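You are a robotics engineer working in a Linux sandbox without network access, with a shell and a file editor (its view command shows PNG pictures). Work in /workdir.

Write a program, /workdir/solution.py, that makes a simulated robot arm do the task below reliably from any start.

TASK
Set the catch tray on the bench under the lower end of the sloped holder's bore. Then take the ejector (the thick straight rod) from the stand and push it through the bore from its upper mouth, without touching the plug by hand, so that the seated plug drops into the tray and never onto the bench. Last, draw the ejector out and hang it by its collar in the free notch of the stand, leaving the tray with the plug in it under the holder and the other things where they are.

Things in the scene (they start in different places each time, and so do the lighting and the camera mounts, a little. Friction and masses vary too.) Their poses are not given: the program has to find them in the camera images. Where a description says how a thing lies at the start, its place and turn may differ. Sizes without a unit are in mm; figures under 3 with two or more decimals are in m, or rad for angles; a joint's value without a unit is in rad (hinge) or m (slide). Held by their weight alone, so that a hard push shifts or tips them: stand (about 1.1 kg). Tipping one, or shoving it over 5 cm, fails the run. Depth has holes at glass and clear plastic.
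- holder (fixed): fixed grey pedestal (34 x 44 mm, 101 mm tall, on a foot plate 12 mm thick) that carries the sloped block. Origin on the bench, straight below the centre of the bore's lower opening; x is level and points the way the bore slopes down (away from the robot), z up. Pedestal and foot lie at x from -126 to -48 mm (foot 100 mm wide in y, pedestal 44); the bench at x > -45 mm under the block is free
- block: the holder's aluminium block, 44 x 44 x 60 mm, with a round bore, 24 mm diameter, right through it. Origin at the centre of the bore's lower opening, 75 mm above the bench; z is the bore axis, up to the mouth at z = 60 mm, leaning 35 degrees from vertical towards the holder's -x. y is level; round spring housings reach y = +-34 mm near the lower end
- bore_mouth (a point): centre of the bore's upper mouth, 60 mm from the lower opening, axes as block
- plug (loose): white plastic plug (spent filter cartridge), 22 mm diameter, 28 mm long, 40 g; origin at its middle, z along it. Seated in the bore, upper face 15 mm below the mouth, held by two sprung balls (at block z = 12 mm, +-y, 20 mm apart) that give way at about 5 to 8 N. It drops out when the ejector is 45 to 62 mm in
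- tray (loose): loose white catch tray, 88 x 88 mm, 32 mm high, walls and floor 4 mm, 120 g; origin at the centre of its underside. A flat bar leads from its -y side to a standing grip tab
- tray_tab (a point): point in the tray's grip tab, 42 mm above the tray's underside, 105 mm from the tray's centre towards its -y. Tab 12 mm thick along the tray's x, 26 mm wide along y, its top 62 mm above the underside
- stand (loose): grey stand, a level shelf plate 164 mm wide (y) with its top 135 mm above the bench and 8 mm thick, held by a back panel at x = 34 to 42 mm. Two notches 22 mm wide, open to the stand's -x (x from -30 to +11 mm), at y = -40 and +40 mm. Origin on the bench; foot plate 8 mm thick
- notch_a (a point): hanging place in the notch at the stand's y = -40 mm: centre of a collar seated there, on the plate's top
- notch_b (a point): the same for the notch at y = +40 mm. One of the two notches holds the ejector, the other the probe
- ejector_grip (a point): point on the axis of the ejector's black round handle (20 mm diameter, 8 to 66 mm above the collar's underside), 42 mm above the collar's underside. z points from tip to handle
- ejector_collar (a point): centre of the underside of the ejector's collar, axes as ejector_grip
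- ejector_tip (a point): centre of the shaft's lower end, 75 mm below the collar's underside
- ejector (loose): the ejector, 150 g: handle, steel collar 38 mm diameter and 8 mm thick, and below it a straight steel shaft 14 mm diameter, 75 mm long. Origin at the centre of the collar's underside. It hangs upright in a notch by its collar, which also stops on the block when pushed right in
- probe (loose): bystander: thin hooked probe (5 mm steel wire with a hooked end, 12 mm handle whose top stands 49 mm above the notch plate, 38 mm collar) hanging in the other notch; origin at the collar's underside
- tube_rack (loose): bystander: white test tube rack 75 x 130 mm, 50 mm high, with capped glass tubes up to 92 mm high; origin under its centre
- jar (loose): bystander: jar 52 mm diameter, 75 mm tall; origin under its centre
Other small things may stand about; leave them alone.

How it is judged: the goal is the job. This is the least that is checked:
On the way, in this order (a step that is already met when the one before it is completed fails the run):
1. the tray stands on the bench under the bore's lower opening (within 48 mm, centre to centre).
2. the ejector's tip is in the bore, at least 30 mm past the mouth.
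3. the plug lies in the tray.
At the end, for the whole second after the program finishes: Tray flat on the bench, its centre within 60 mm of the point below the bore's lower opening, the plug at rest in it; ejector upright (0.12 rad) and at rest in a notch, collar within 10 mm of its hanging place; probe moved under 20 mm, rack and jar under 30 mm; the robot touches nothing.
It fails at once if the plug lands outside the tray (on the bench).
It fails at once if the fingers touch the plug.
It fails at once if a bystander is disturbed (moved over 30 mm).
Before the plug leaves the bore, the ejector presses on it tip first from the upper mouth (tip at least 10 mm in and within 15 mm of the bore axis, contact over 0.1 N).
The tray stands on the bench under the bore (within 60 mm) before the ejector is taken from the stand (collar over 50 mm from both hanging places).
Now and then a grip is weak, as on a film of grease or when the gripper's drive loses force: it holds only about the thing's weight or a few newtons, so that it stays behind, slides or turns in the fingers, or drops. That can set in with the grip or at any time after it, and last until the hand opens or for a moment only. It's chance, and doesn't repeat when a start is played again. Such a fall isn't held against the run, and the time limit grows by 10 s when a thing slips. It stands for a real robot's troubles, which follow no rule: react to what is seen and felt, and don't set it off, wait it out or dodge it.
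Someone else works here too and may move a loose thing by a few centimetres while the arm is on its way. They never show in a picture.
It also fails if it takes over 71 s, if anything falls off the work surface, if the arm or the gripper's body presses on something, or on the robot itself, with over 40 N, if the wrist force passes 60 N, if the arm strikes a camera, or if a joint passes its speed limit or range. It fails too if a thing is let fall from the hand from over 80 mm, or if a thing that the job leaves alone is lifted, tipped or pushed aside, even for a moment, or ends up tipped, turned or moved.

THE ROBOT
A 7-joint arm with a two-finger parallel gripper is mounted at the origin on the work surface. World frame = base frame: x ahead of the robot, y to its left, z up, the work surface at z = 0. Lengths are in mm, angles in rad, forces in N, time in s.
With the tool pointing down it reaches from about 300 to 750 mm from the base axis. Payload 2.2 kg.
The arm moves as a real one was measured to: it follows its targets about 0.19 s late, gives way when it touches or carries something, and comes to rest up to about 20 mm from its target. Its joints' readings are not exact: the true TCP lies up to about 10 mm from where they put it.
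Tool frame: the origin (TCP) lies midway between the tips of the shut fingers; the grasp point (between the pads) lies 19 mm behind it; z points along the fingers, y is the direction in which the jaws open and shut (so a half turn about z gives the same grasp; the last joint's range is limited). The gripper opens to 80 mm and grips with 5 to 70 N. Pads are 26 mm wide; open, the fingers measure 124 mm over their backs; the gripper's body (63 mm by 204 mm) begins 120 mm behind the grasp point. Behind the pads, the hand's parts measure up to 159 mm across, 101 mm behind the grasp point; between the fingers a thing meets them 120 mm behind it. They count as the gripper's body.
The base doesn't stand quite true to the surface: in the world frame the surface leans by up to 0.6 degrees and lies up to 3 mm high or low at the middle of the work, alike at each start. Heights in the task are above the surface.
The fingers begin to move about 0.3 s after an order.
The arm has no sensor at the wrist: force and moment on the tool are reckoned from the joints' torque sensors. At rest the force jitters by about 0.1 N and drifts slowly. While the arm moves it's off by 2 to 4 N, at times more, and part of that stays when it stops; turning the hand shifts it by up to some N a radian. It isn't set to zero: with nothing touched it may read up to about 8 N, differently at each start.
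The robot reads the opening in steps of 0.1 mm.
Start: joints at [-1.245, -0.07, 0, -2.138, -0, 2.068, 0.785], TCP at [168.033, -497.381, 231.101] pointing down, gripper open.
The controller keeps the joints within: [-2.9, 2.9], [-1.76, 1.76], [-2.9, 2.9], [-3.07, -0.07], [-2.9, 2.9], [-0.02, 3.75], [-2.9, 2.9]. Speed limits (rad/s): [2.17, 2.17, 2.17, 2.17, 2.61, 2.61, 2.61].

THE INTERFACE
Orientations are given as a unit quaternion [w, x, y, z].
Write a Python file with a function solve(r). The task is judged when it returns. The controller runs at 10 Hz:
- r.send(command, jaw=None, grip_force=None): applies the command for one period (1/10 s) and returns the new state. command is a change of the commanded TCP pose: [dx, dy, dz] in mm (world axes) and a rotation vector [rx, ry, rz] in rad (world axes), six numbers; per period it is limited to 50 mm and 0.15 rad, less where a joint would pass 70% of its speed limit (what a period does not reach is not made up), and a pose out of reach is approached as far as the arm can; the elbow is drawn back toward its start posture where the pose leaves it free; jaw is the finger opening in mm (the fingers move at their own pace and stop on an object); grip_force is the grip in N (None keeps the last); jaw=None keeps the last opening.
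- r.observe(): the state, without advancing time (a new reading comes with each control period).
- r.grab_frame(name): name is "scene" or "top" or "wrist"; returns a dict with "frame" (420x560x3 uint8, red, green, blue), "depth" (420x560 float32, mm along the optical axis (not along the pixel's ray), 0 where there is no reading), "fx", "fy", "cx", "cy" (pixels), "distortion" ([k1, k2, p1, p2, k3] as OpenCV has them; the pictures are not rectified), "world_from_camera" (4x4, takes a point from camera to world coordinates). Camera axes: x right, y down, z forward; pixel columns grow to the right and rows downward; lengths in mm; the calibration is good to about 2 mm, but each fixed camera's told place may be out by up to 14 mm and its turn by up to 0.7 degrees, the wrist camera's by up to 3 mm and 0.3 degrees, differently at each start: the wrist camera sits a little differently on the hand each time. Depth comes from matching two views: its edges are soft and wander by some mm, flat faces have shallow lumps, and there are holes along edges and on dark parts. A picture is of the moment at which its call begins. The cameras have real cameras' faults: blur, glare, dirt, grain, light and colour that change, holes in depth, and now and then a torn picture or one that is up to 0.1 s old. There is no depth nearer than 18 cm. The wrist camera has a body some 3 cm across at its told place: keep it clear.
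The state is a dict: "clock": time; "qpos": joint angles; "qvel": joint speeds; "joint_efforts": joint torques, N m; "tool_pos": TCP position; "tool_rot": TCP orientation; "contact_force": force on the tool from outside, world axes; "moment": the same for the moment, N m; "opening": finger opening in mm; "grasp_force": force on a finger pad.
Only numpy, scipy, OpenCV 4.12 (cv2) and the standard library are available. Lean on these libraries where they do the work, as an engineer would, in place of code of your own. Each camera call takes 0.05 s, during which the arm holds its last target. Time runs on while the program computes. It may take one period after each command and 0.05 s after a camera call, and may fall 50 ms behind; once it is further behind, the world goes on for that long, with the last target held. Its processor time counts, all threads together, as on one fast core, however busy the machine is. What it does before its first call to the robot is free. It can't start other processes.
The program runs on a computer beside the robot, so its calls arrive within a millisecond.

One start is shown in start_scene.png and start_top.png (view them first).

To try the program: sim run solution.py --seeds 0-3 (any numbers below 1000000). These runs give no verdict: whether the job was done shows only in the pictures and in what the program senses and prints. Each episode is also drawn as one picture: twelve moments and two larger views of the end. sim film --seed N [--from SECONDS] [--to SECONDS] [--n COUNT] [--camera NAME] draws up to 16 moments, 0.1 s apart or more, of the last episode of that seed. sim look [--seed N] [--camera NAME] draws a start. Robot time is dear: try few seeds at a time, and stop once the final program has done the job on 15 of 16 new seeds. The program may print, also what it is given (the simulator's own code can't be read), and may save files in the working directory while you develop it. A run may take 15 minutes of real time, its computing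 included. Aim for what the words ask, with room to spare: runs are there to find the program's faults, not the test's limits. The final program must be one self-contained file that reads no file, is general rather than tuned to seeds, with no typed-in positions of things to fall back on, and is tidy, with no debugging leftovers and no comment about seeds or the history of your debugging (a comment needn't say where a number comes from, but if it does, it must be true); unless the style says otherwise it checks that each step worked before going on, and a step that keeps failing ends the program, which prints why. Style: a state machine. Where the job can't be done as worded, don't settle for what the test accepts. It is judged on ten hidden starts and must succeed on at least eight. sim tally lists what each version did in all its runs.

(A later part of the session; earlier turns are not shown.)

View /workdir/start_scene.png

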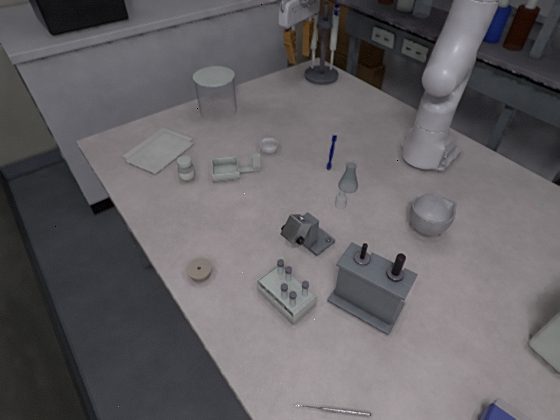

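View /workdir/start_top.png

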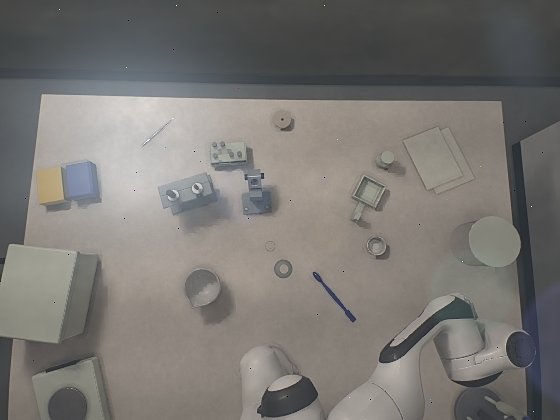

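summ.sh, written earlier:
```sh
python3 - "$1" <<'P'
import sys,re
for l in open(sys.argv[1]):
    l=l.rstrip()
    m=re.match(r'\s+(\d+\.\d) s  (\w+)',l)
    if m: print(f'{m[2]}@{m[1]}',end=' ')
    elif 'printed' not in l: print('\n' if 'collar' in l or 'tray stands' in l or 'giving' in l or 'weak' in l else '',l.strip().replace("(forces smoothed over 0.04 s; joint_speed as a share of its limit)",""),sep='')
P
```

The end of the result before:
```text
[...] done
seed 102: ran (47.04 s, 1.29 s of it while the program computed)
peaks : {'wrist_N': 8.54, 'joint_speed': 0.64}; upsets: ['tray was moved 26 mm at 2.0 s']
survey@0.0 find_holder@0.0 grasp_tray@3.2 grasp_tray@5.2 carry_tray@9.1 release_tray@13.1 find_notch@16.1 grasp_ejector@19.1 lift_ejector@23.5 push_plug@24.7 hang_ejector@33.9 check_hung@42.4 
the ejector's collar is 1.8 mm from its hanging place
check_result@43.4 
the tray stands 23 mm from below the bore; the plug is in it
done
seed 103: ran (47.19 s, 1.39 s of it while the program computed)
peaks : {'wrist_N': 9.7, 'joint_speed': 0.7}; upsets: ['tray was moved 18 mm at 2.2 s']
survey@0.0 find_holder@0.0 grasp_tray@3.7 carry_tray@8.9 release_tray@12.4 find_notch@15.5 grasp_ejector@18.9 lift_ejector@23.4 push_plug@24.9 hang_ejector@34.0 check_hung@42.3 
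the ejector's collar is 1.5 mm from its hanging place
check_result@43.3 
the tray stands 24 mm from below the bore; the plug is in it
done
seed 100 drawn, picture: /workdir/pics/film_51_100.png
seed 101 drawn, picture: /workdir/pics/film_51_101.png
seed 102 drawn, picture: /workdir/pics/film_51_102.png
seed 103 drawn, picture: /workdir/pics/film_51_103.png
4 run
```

```bash
cd /workdir; sim run solution.py --seeds 104-109 > f2.txt; sh summ.sh f2.txt; sim look --seed 100 --camera top; python3 -c "
import cv2,glob;print([(f,cv2.imread(f).shape) for f in glob.glob('pics/look*')+['pics/film_51_100.png']])"
```

```text
seed 104: ran (42.35 s, 1.4 s of it while the program computed)
peaks : {'wrist_N': 4.82, 'joint_speed': 0.56}
survey@0.0 find_holder@0.0 grasp_tray@3.4 carry_tray@8.4 release_tray@13.2 find_notch@16.5 grasp_ejector@19.2 lift_ejector@22.3 push_plug@23.5 hang_ejector@32.8 check_hung@39.9 
the ejector's collar is 1.2 mm from its hanging place
check_result@40.9 
the tray stands 31 mm from below the bore; the plug is in it
done
seed 105: ran (45.78 s, 1.43 s of it while the program computed)
peaks : {'wrist_N': 7.46, 'joint_speed': 0.58}; upsets: ['tray was moved 29 mm at 5.1 s']
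survey@0.0 find_holder@0.0 grasp_tray@3.6 carry_tray@9.8 release_tray@14.0 find_notch@17.1 grasp_ejector@20.1 lift_ejector@24.5 push_plug@25.7 hang_ejector@35.2 check_hung@43.3 
the ejector's collar is 2.4 mm from its hanging place
check_result@44.3 
the tray stands 35 mm from below the bore; the plug is in it
done
seed 106: ran (42.81 s, 1.36 s of it while the program computed)
peaks : {'wrist_N': 7.67, 'joint_speed': 0.6}
survey@0.0 find_holder@0.0 grasp_tray@3.4 carry_tray@7.8 release_tray@12.2 find_notch@15.3 grasp_ejector@17.9 lift_ejector@22.1 push_plug@23.3 hang_ejector@32.3 check_hung@40.3 
the ejector's collar is 1.7 mm from its hanging place
check_result@41.3 
the tray stands 33 mm from below the bore; the plug is in it
done
seed 107: ran (46.14 s, 1.34 s of it while the program computed)
peaks : {'wrist_N': 10.19, 'joint_speed': 0.66}
survey@0.0 find_holder@0.0 grasp_tray@3.4 carry_tray@9.2 release_tray@13.0 find_notch@16.2 grasp_ejector@19.0 lift_ejector@23.3 push_plug@24.5 hang_ejector@33.6 check_hung@41.7 
the ejector's collar is 1.3 mm from its hanging place
check_result@42.7 
the tray stands 25 mm from below the bore; the plug is in it
done
seed 108: ran (42.52 s, 1.37 s of it while the program computed)
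peaks : {'wrist_N': 7.28, 'joint_speed': 0.61}; upsets: ['tray was moved 27 mm at 4.2 s']
survey@0.0 find_holder@0.0 grasp_tray@3.2 carry_tray@8.4 release_tray@12.9 find_notch@16.2 grasp_ejector@19.2 lift_ejector@23.3 push_plug@24.5 hang_ejector@32.8 check_hung@40.0 
the ejector's collar is 0.8 mm from its hanging place
check_result@41.0 
the tray stands 27 mm from below the bore; the plug is in it
done
seed 109: ran (42.63 s, 1.28 s of it while the program computed)
peaks : {'wrist_N': 9.86, 'joint_speed': 0.7}
survey@0.0 find_holder@0.0 grasp_tray@3.2 carry_tray@7.4 release_tray@12.3 find_notch@15.4 grasp_ejector@18.7 lift_ejector@23.1 push_plug@24.3 hang_ejector@32.0 check_hung@40.1 
the ejector's collar is 3.1 mm from its hanging place
check_result@41.1 
the tray stands 37 mm from below the bore; the plug is in it
done
seed 104 drawn, picture: /workdir/pics/film_57_104.png
seed 105 drawn, picture: /workdir/pics/film_57_105.png
seed 106 drawn, picture: /workdir/pics/film_57_106.png
seed 107 drawn, picture: /workdir/pics/film_57_107.png
seed 108 drawn, picture: /workdir/pics/film_57_108.png
seed 109 drawn, picture: /workdir/pics/film_57_109.png
6 run
picture: /workdir/pics/look_1.png
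[('pics/look_1.png', (420, 560, 3)), ('pics/film_51_100.png', (1125, 1200, 3))]
```

```bash
cd /workdir; sim run solution.py --seeds 110-115 > f3.txt; sh summ.sh f3.txt; for s in $(seq 100 115); do p=$(sim look --seed $s --camera top | awk '{print $2}'); cp $p pics/st_$s.png; done; python3 - <<'E'
import cv2,glob,numpy as np
for k,ss in enumerate((range(100,108),range(108,116))):
    o=[]
    for s in ss:
        f=cv2.imread(sorted(glob.glob(f'pics/film_*_{s}.png'))[-1]);a=cv2.imread(f'pics/st_{s}.png')
        w=cv2.resize(f[675:,:600],(400,300));t=cv2.resize(f[675:,600:],(560,420))
        im=np.hstack([a[70:370,110:450],t[70:370,110:450],w]);cv2.putText(im,str(s),(5,22),0,.8,(0,0,255),2);o.append(im)
    cv2.imwrite(f'pics/m{k}.png',np.vstack([np.hstack(o[i:i+2]) for i in range(0,8,2)]))
E
```

View /workdir/pics/m0.png

View /workdir/pics/m1.png

```text
seed 110: ran (46.31 s, 1.41 s of it while the program computed)
peaks : {'wrist_N': 9.88, 'joint_speed': 0.64}
survey@0.0 find_holder@0.0 grasp_tray@3.2 carry_tray@7.7 release_tray@11.6 find_notch@14.7 grasp_ejector@17.8 lift_ejector@22.5 push_plug@23.7 hang_ejector@32.4 check_hung@41.2 
the ejector's collar is 0.9 mm from its hanging place
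check_result@42.2 
the tray stands 28 mm from below the bore; the plug is in it
done
seed 111: ran (48.18 s, 1.38 s of it while the program computed)
peaks : {'wrist_N': 6.25, 'joint_speed': 0.63}
survey@0.0 find_holder@0.0 grasp_tray@3.9 carry_tray@8.6 release_tray@13.4 find_notch@16.7 grasp_ejector@20.1 lift_ejector@23.6 push_plug@24.8 hang_ejector@34.6 check_hung@42.5 
the ejector's collar is 1.0 mm from its hanging place
check_result@43.5 
the tray stands 25 mm from below the bore; the plug is in it
done
seed 112: ran (45.1 s, 1.5 s of it while the program computed)
peaks : {'wrist_N': 6.83, 'joint_speed': 0.63}
survey@0.0 find_holder@0.0 grasp_tray@3.5 grasp_tray@9.8 carry_tray@12.9 release_tray@16.6 find_notch@19.7 grasp_ejector@21.9 lift_ejector@25.3 push_plug@26.5 hang_ejector@35.5 check_hung@42.6 
the ejector's collar is 2.0 mm from its hanging place
check_result@43.6 
the tray stands 36 mm from below the bore; the plug is in it
done
seed 113: ran (44.83 s, 1.38 s of it while the program computed)
peaks : {'wrist_N': 6.14, 'joint_speed': 0.58}
survey@0.0 find_holder@0.0 grasp_tray@3.9 carry_tray@9.1 release_tray@14.4 find_notch@17.7 grasp_ejector@20.3 lift_ejector@23.5 push_plug@24.7 hang_ejector@34.6 check_hung@42.3 
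the ejector's collar is 0.6 mm from its hanging place
check_result@43.3 
the tray stands 35 mm from below the bore; the plug is in it
done
seed 114: ran (43.88 s, 1.33 s of it while the program computed)
peaks : {'wrist_N': 8.34, 'joint_speed': 0.64}
survey@0.0 find_holder@0.0 grasp_tray@3.4 carry_tray@8.5 release_tray@12.8 find_notch@16.1 grasp_ejector@18.8 lift_ejector@22.2 push_plug@23.4 hang_ejector@33.0 check_hung@41.4 
the ejector's collar is 0.7 mm from its hanging place
check_result@42.4 
the tray stands 32 mm from below the bore; the plug is in it
done
seed 115: ran (48.98 s, 1.38 s of it while the program computed)
peaks : {'wrist_N': 6.78, 'joint_speed': 0.69}
survey@0.0 find_holder@0.0 grasp_tray@3.6 carry_tray@8.7 release_tray@14.5 find_notch@17.8 grasp_ejector@20.8 lift_ejector@24.4 push_plug@25.6 hang_ejector@35.7 check_hung@44.3 
the ejector's collar is 1.6 mm from its hanging place
check_result@45.3 
the tray stands 29 mm from below the bore; the plug is in it
done
seed 110 drawn, picture: /workdir/pics/film_63_110.png
seed 111 drawn, picture: /workdir/pics/film_63_111.png
seed 112 drawn, picture: /workdir/pics/film_63_112.png
seed 113 drawn, picture: /workdir/pics/film_63_113.png
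seed 114 drawn, picture: /workdir/pics/film_63_114.png
seed 115 drawn, picture: /workdir/pics/film_63_115.png
6 run
```

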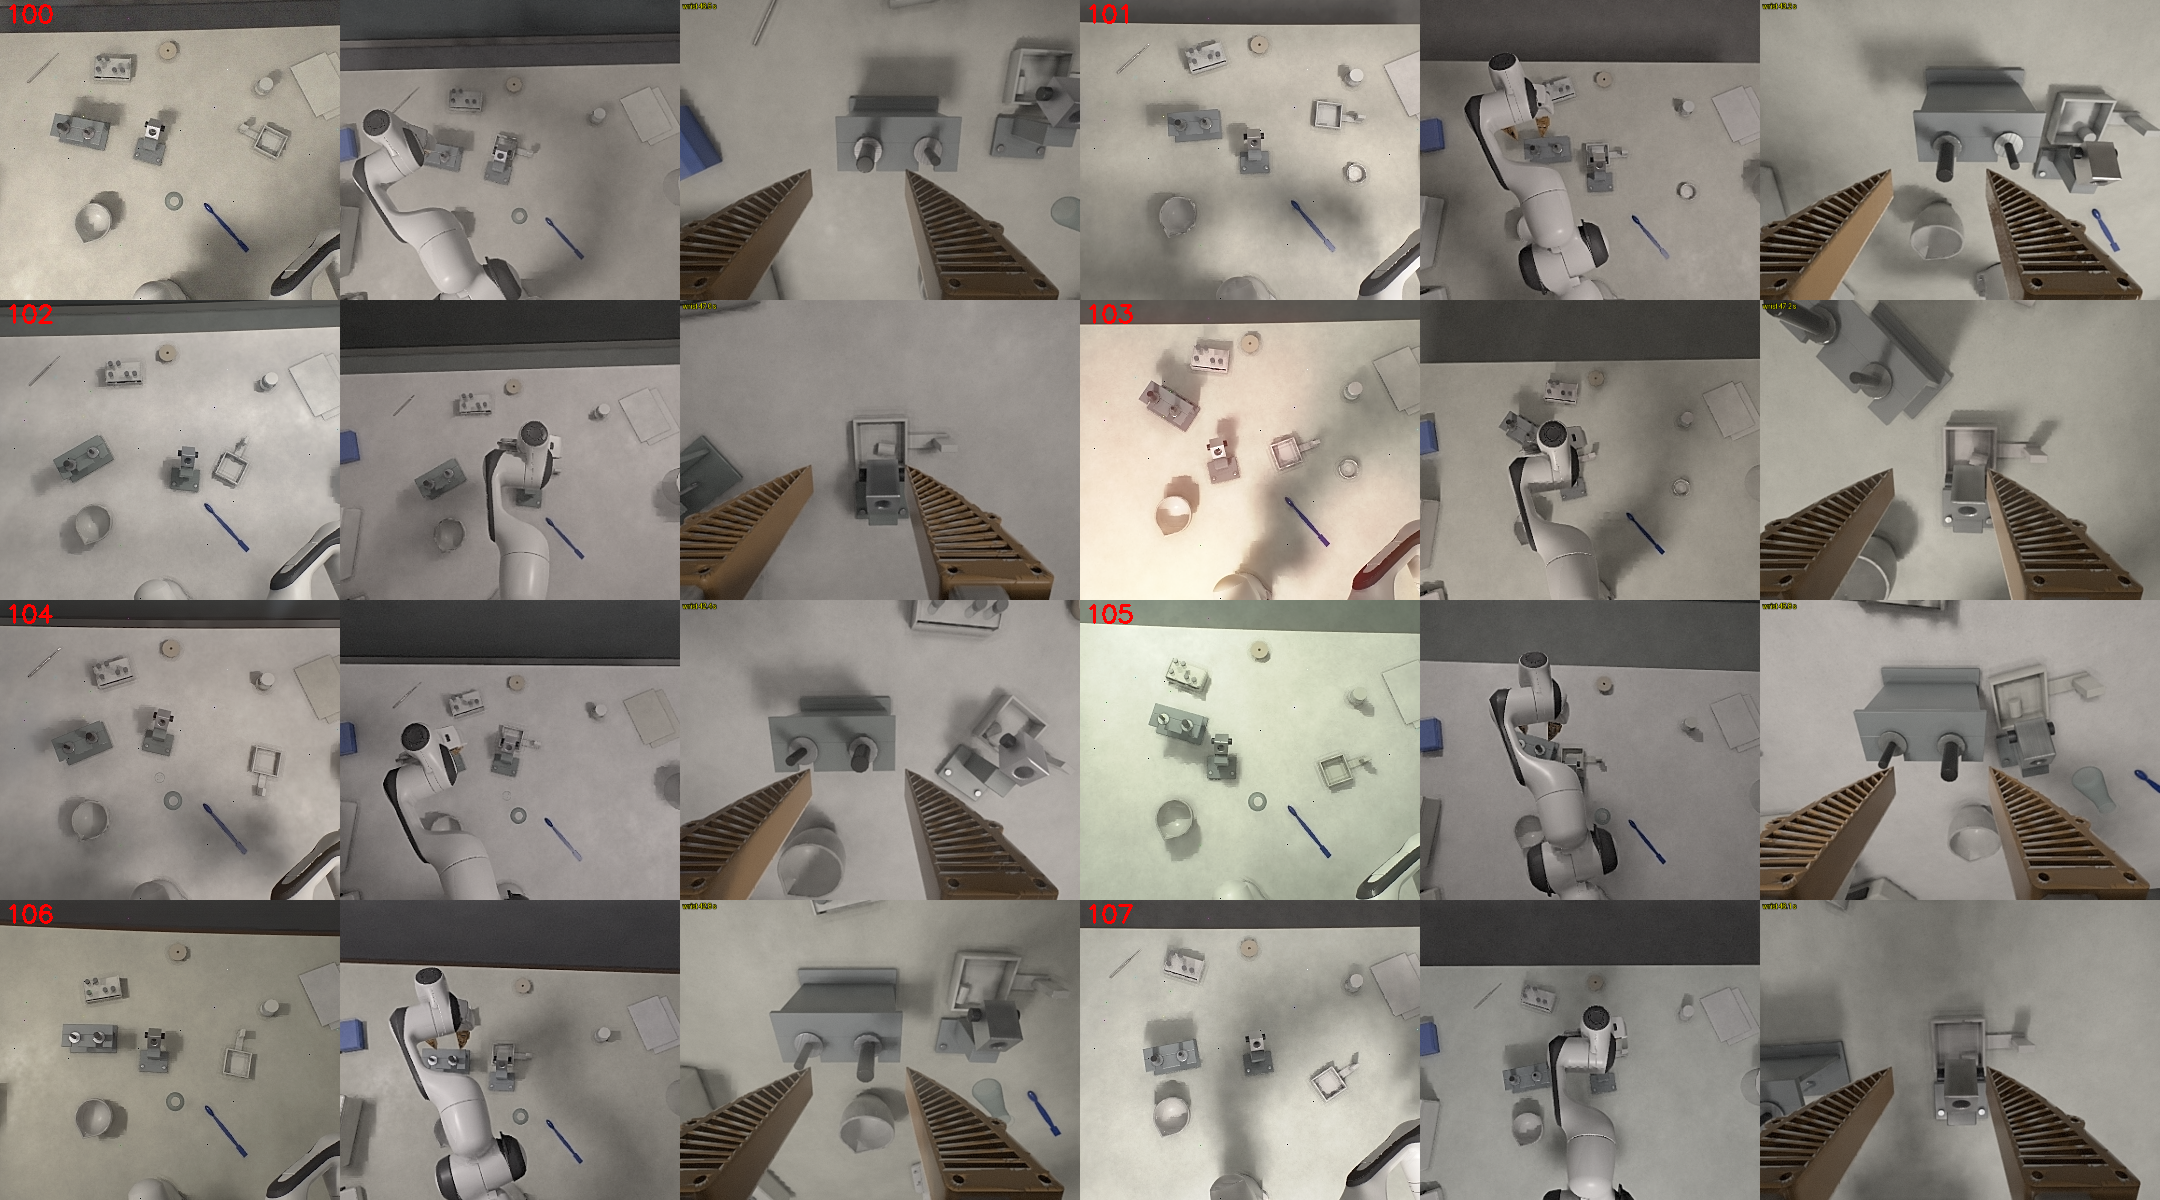

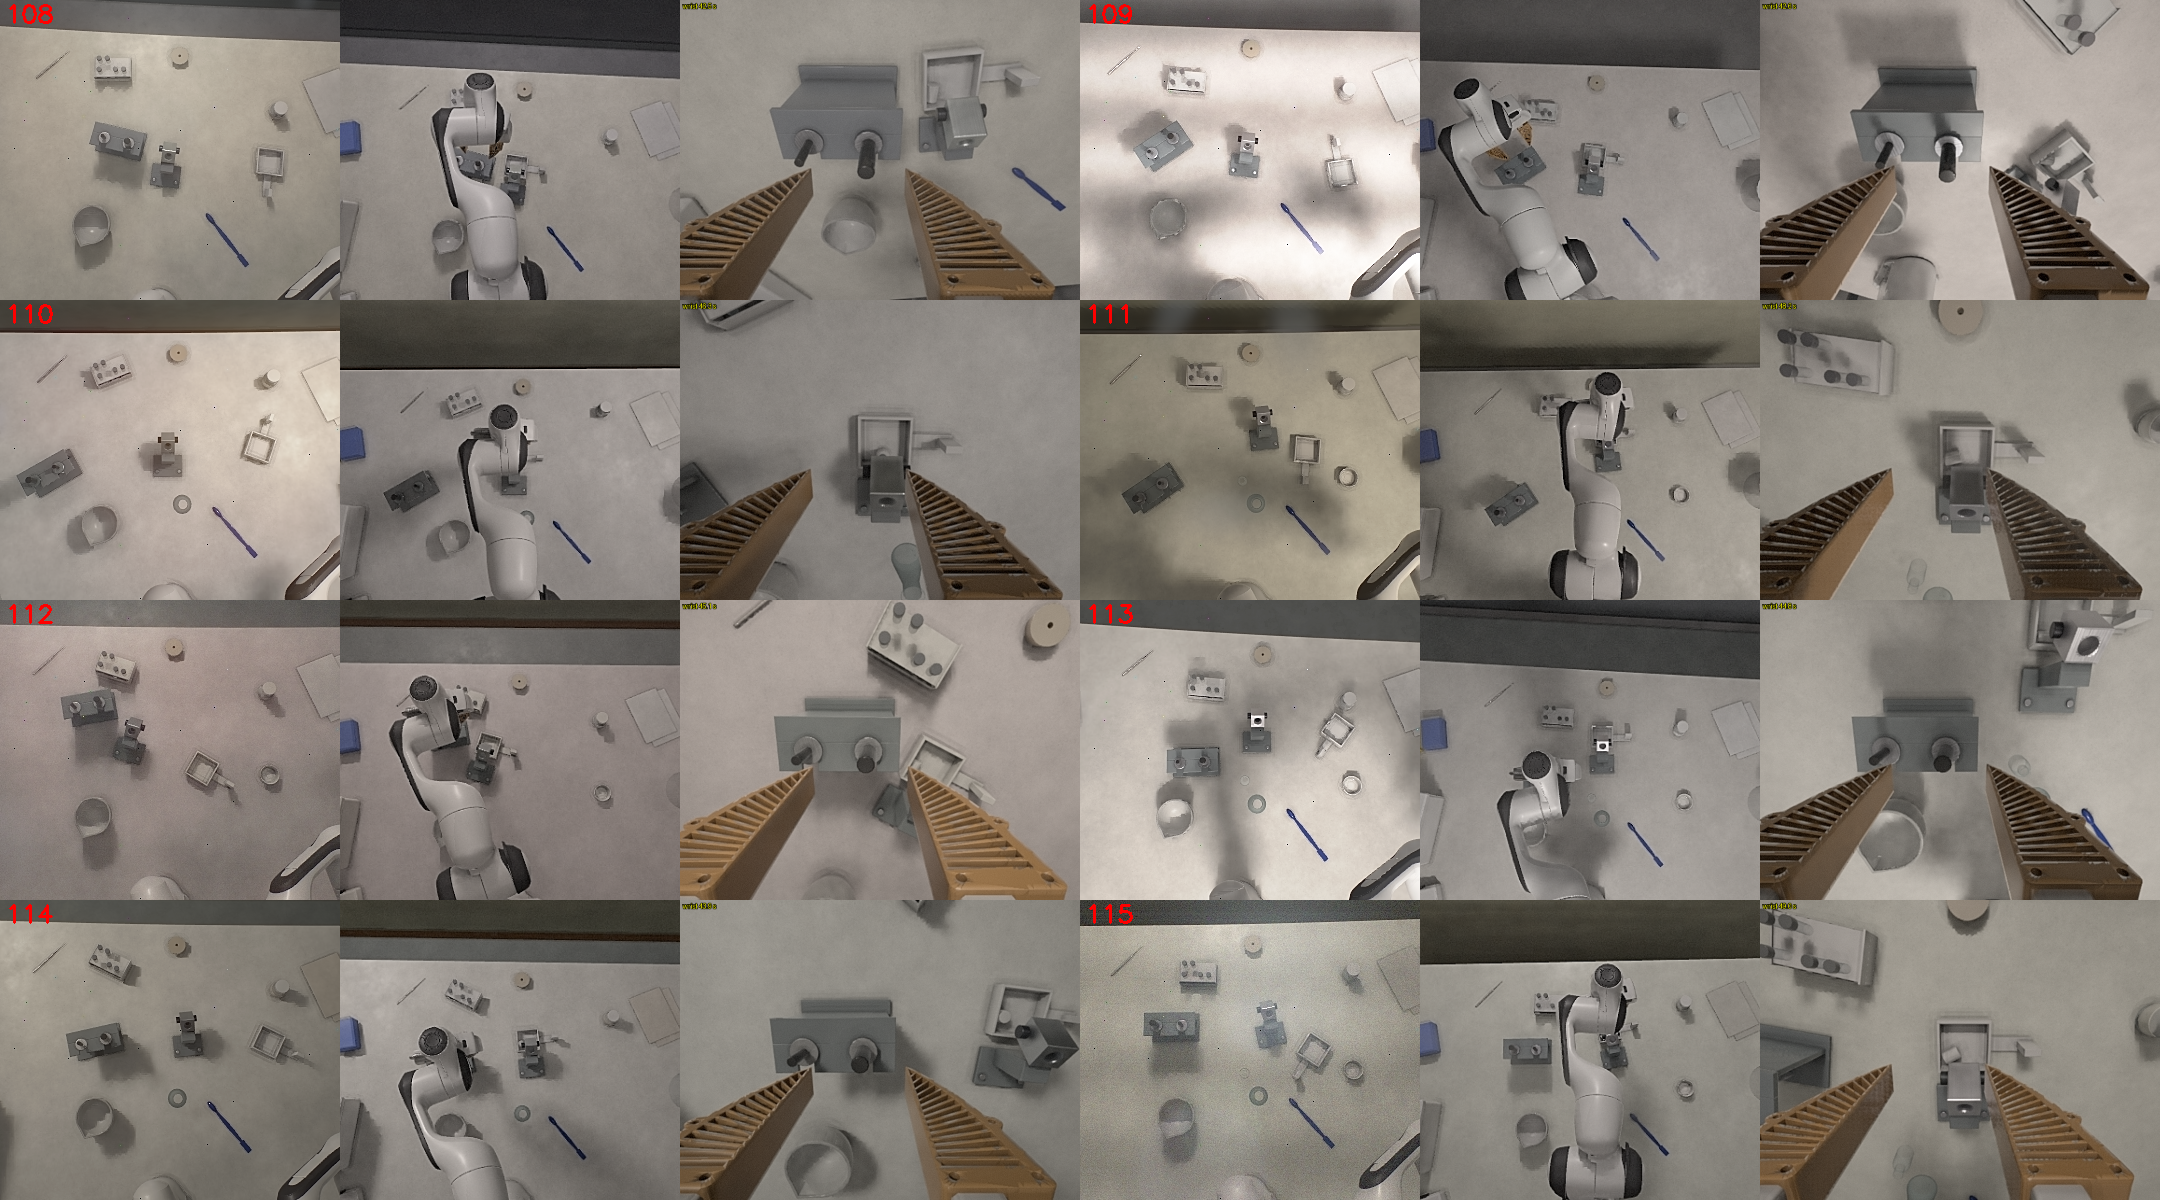

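```bash
cd /workdir; sim film --seed 112 --from 6.5 --to 10 --n 12 --camera wrist; cp $(ls -t pics/part_* | head -1) pics/w.png; for s in 112 113 100 110; do sim film --seed $s --from 35 --to 44 --n 4 --camera wrist >/dev/null; cp $(ls -t pics/part_* | head -1) pics/q_$s.png; done; python3 - <<'E'
import cv2,glob,numpy as np
o=[]
for s in (112,113,100,110):
    f=cv2.imread(sorted(glob.glob(f'pics/film_*_{s}.png'))[-1])[675:]
    q=cv2.imread(f'pics/q_{s}.png');q=cv2.resize(q,(1200,int(q.shape[0]*1200/q.shape[1])))
    o.append(np.vstack([f,q]))
cv2.imwrite('pics/h.png',np.vstack([np.hstack(o[:2]),np.hstack(o[2:])]))
E
sim tally | tail -8; python3 -m pyflakes solution.py 2>/dev/null; grep -n -i "seed\|dbg\|open(" solution.py; wc -l solution.py
```

View /workdir/pics/h.png

View /workdir/pics/w.png

```text
picture: /workdir/pics/part_1_112.png
version 13, jb.py: 2 runs, on seeds 2; peak wrist force 4 N, highest fall 37 mm, largest shift of a thing to be left alone 0 mm
version 14, jd.py: 1 runs, on seeds 8; peak wrist force 8 N, highest fall 106 mm, largest shift of a thing to be left alone 0 mm
version 15, jc.py: 1 runs, on seeds 9; peak wrist force 7 N, highest fall 29 mm, largest shift of a thing to be left alone 0 mm
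version 16, jc.py: 1 runs, on seeds 10; peak wrist force 5 N, highest fall 33 mm, largest shift of a thing to be left alone 0 mm
version 17, dev.py: 5 runs, on seeds 11-15; peak wrist force 8 N, highest fall 39 mm, largest shift of a thing to be left alone 0 mm
version 18, jc.py: 1 runs, on seeds 16; peak wrist force 10 N, highest fall 37 mm, largest shift of a thing to be left alone 0 mm
version 19, jc.py: 2 runs, on seeds 16-17; peak wrist force 10 N, highest fall 32 mm, largest shift of a thing to be left alone 0 mm
version 20, solution.py as it stands: 16 runs, on seeds 100-115; peak wrist force 10 N, highest fall 41 mm, largest shift of a thing to be left alone 0 mm
1179 solution.py
```

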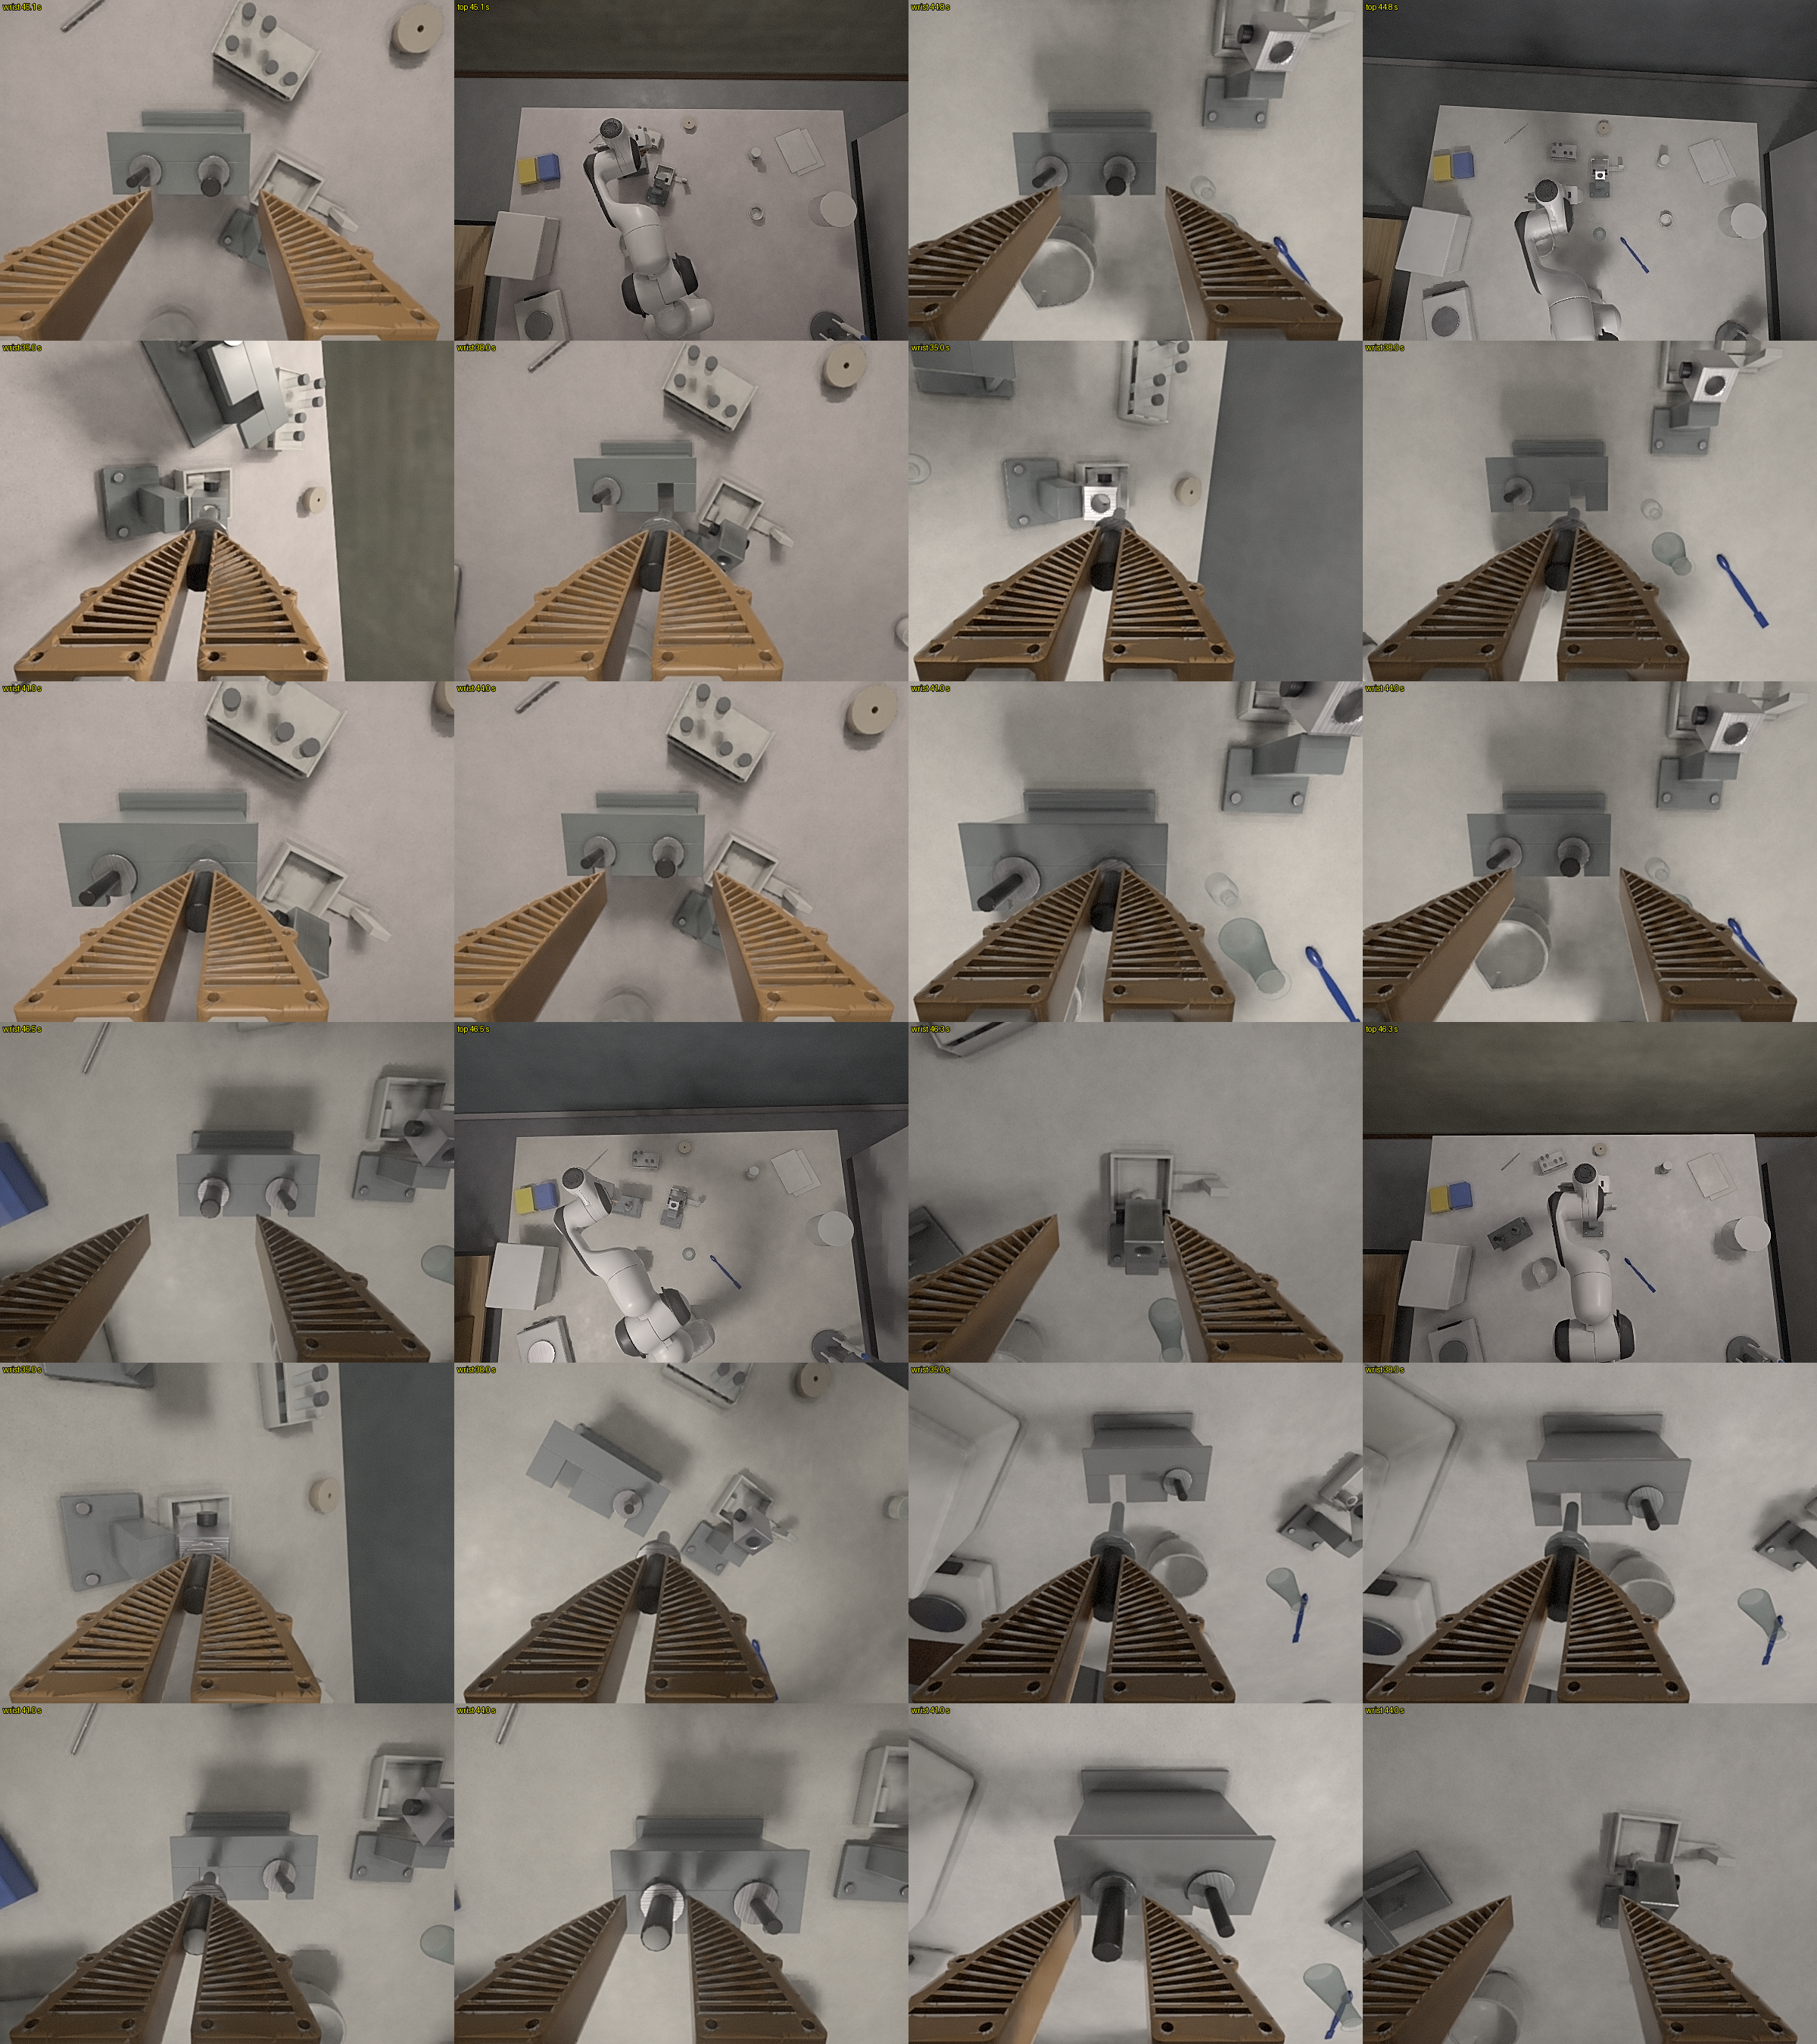

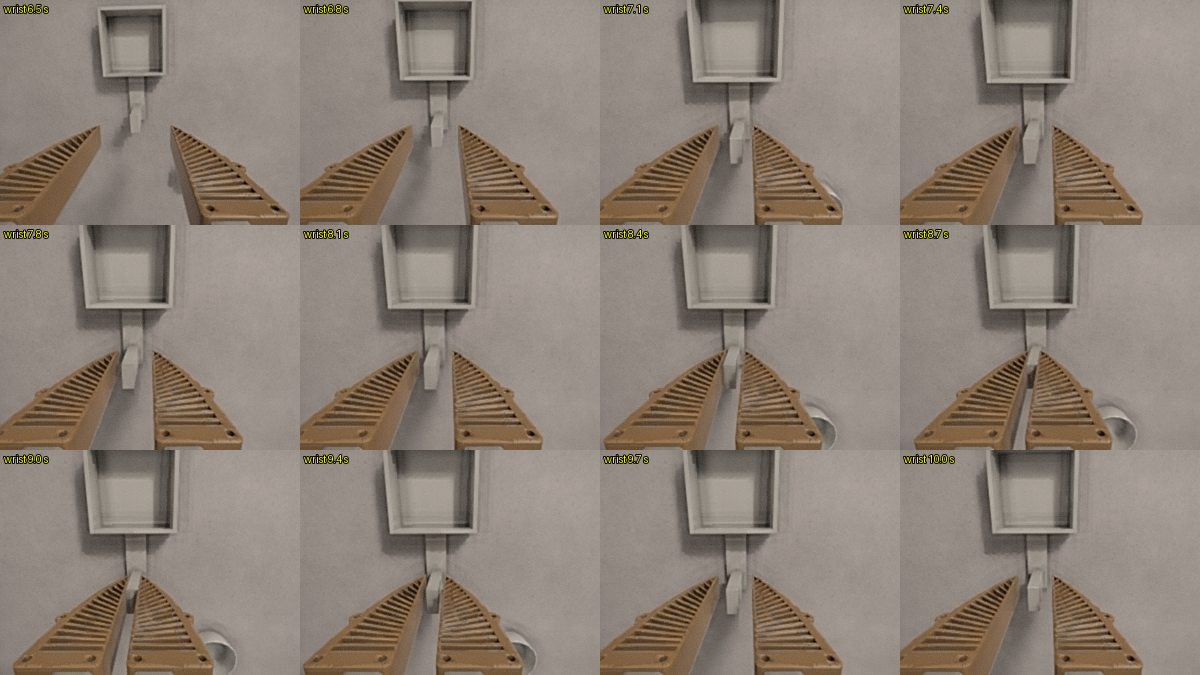

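```bash
cd /workdir; sim tally; mkdir -p dev && mv $(ls *.py | grep -v '^solution.py$') *.txt *.sh *.npy dev/ ; rm -rf data __pycache__; ls
```

```text
versions 1-8: 28 runs
version 9, ida.py: 1 runs, on seeds 1; peak wrist force 3 N, highest fall 0 mm, largest shift of a thing to be left alone 0 mm
version 10, ja.py: 3 runs, on seeds 3; peak wrist force 38 N, highest fall 124 mm, largest shift of a thing to be left alone 108 mm
version 11, jb.py: 1 runs, on seeds 2; peak wrist force 4 N, highest fall 34 mm, largest shift of a thing to be left alone 0 mm
version 12, jc.py: 1 runs, on seeds 7; peak wrist force 4 N, highest fall 28 mm, largest shift of a thing to be left alone 0 mm
version 13, jb.py: 2 runs, on seeds 2; peak wrist force 4 N, highest fall 37 mm, largest shift of a thing to be left alone 0 mm
version 14, jd.py: 1 runs, on seeds 8; peak wrist force 8 N, highest fall 106 mm, largest shift of a thing to be left alone 0 mm
version 15, jc.py: 1 runs, on seeds 9; peak wrist force 7 N, highest fall 29 mm, largest shift of a thing to be left alone 0 mm
version 16, jc.py: 1 runs, on seeds 10; peak wrist force 5 N, highest fall 33 mm, largest shift of a thing to be left alone 0 mm
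version 17, dev.py: 5 runs, on seeds 11-15; peak wrist force 8 N, highest fall 39 mm, largest shift of a thing to be left alone 0 mm
version 18, jc.py: 1 runs, on seeds 16; peak wrist force 10 N, highest fall 37 mm, largest shift of a thing to be left alone 0 mm
version 19, jc.py: 2 runs, on seeds 16-17; peak wrist force 10 N, highest fall 32 mm, largest shift of a thing to be left alone 0 mm
version 20, solution.py as it stands: 16 runs, on seeds 100-115; peak wrist force 10 N, highest fall 41 mm, largest shift of a thing to be left alone 0 mm
dev
pics
solution.py
start_scene.png
start_top.png
```

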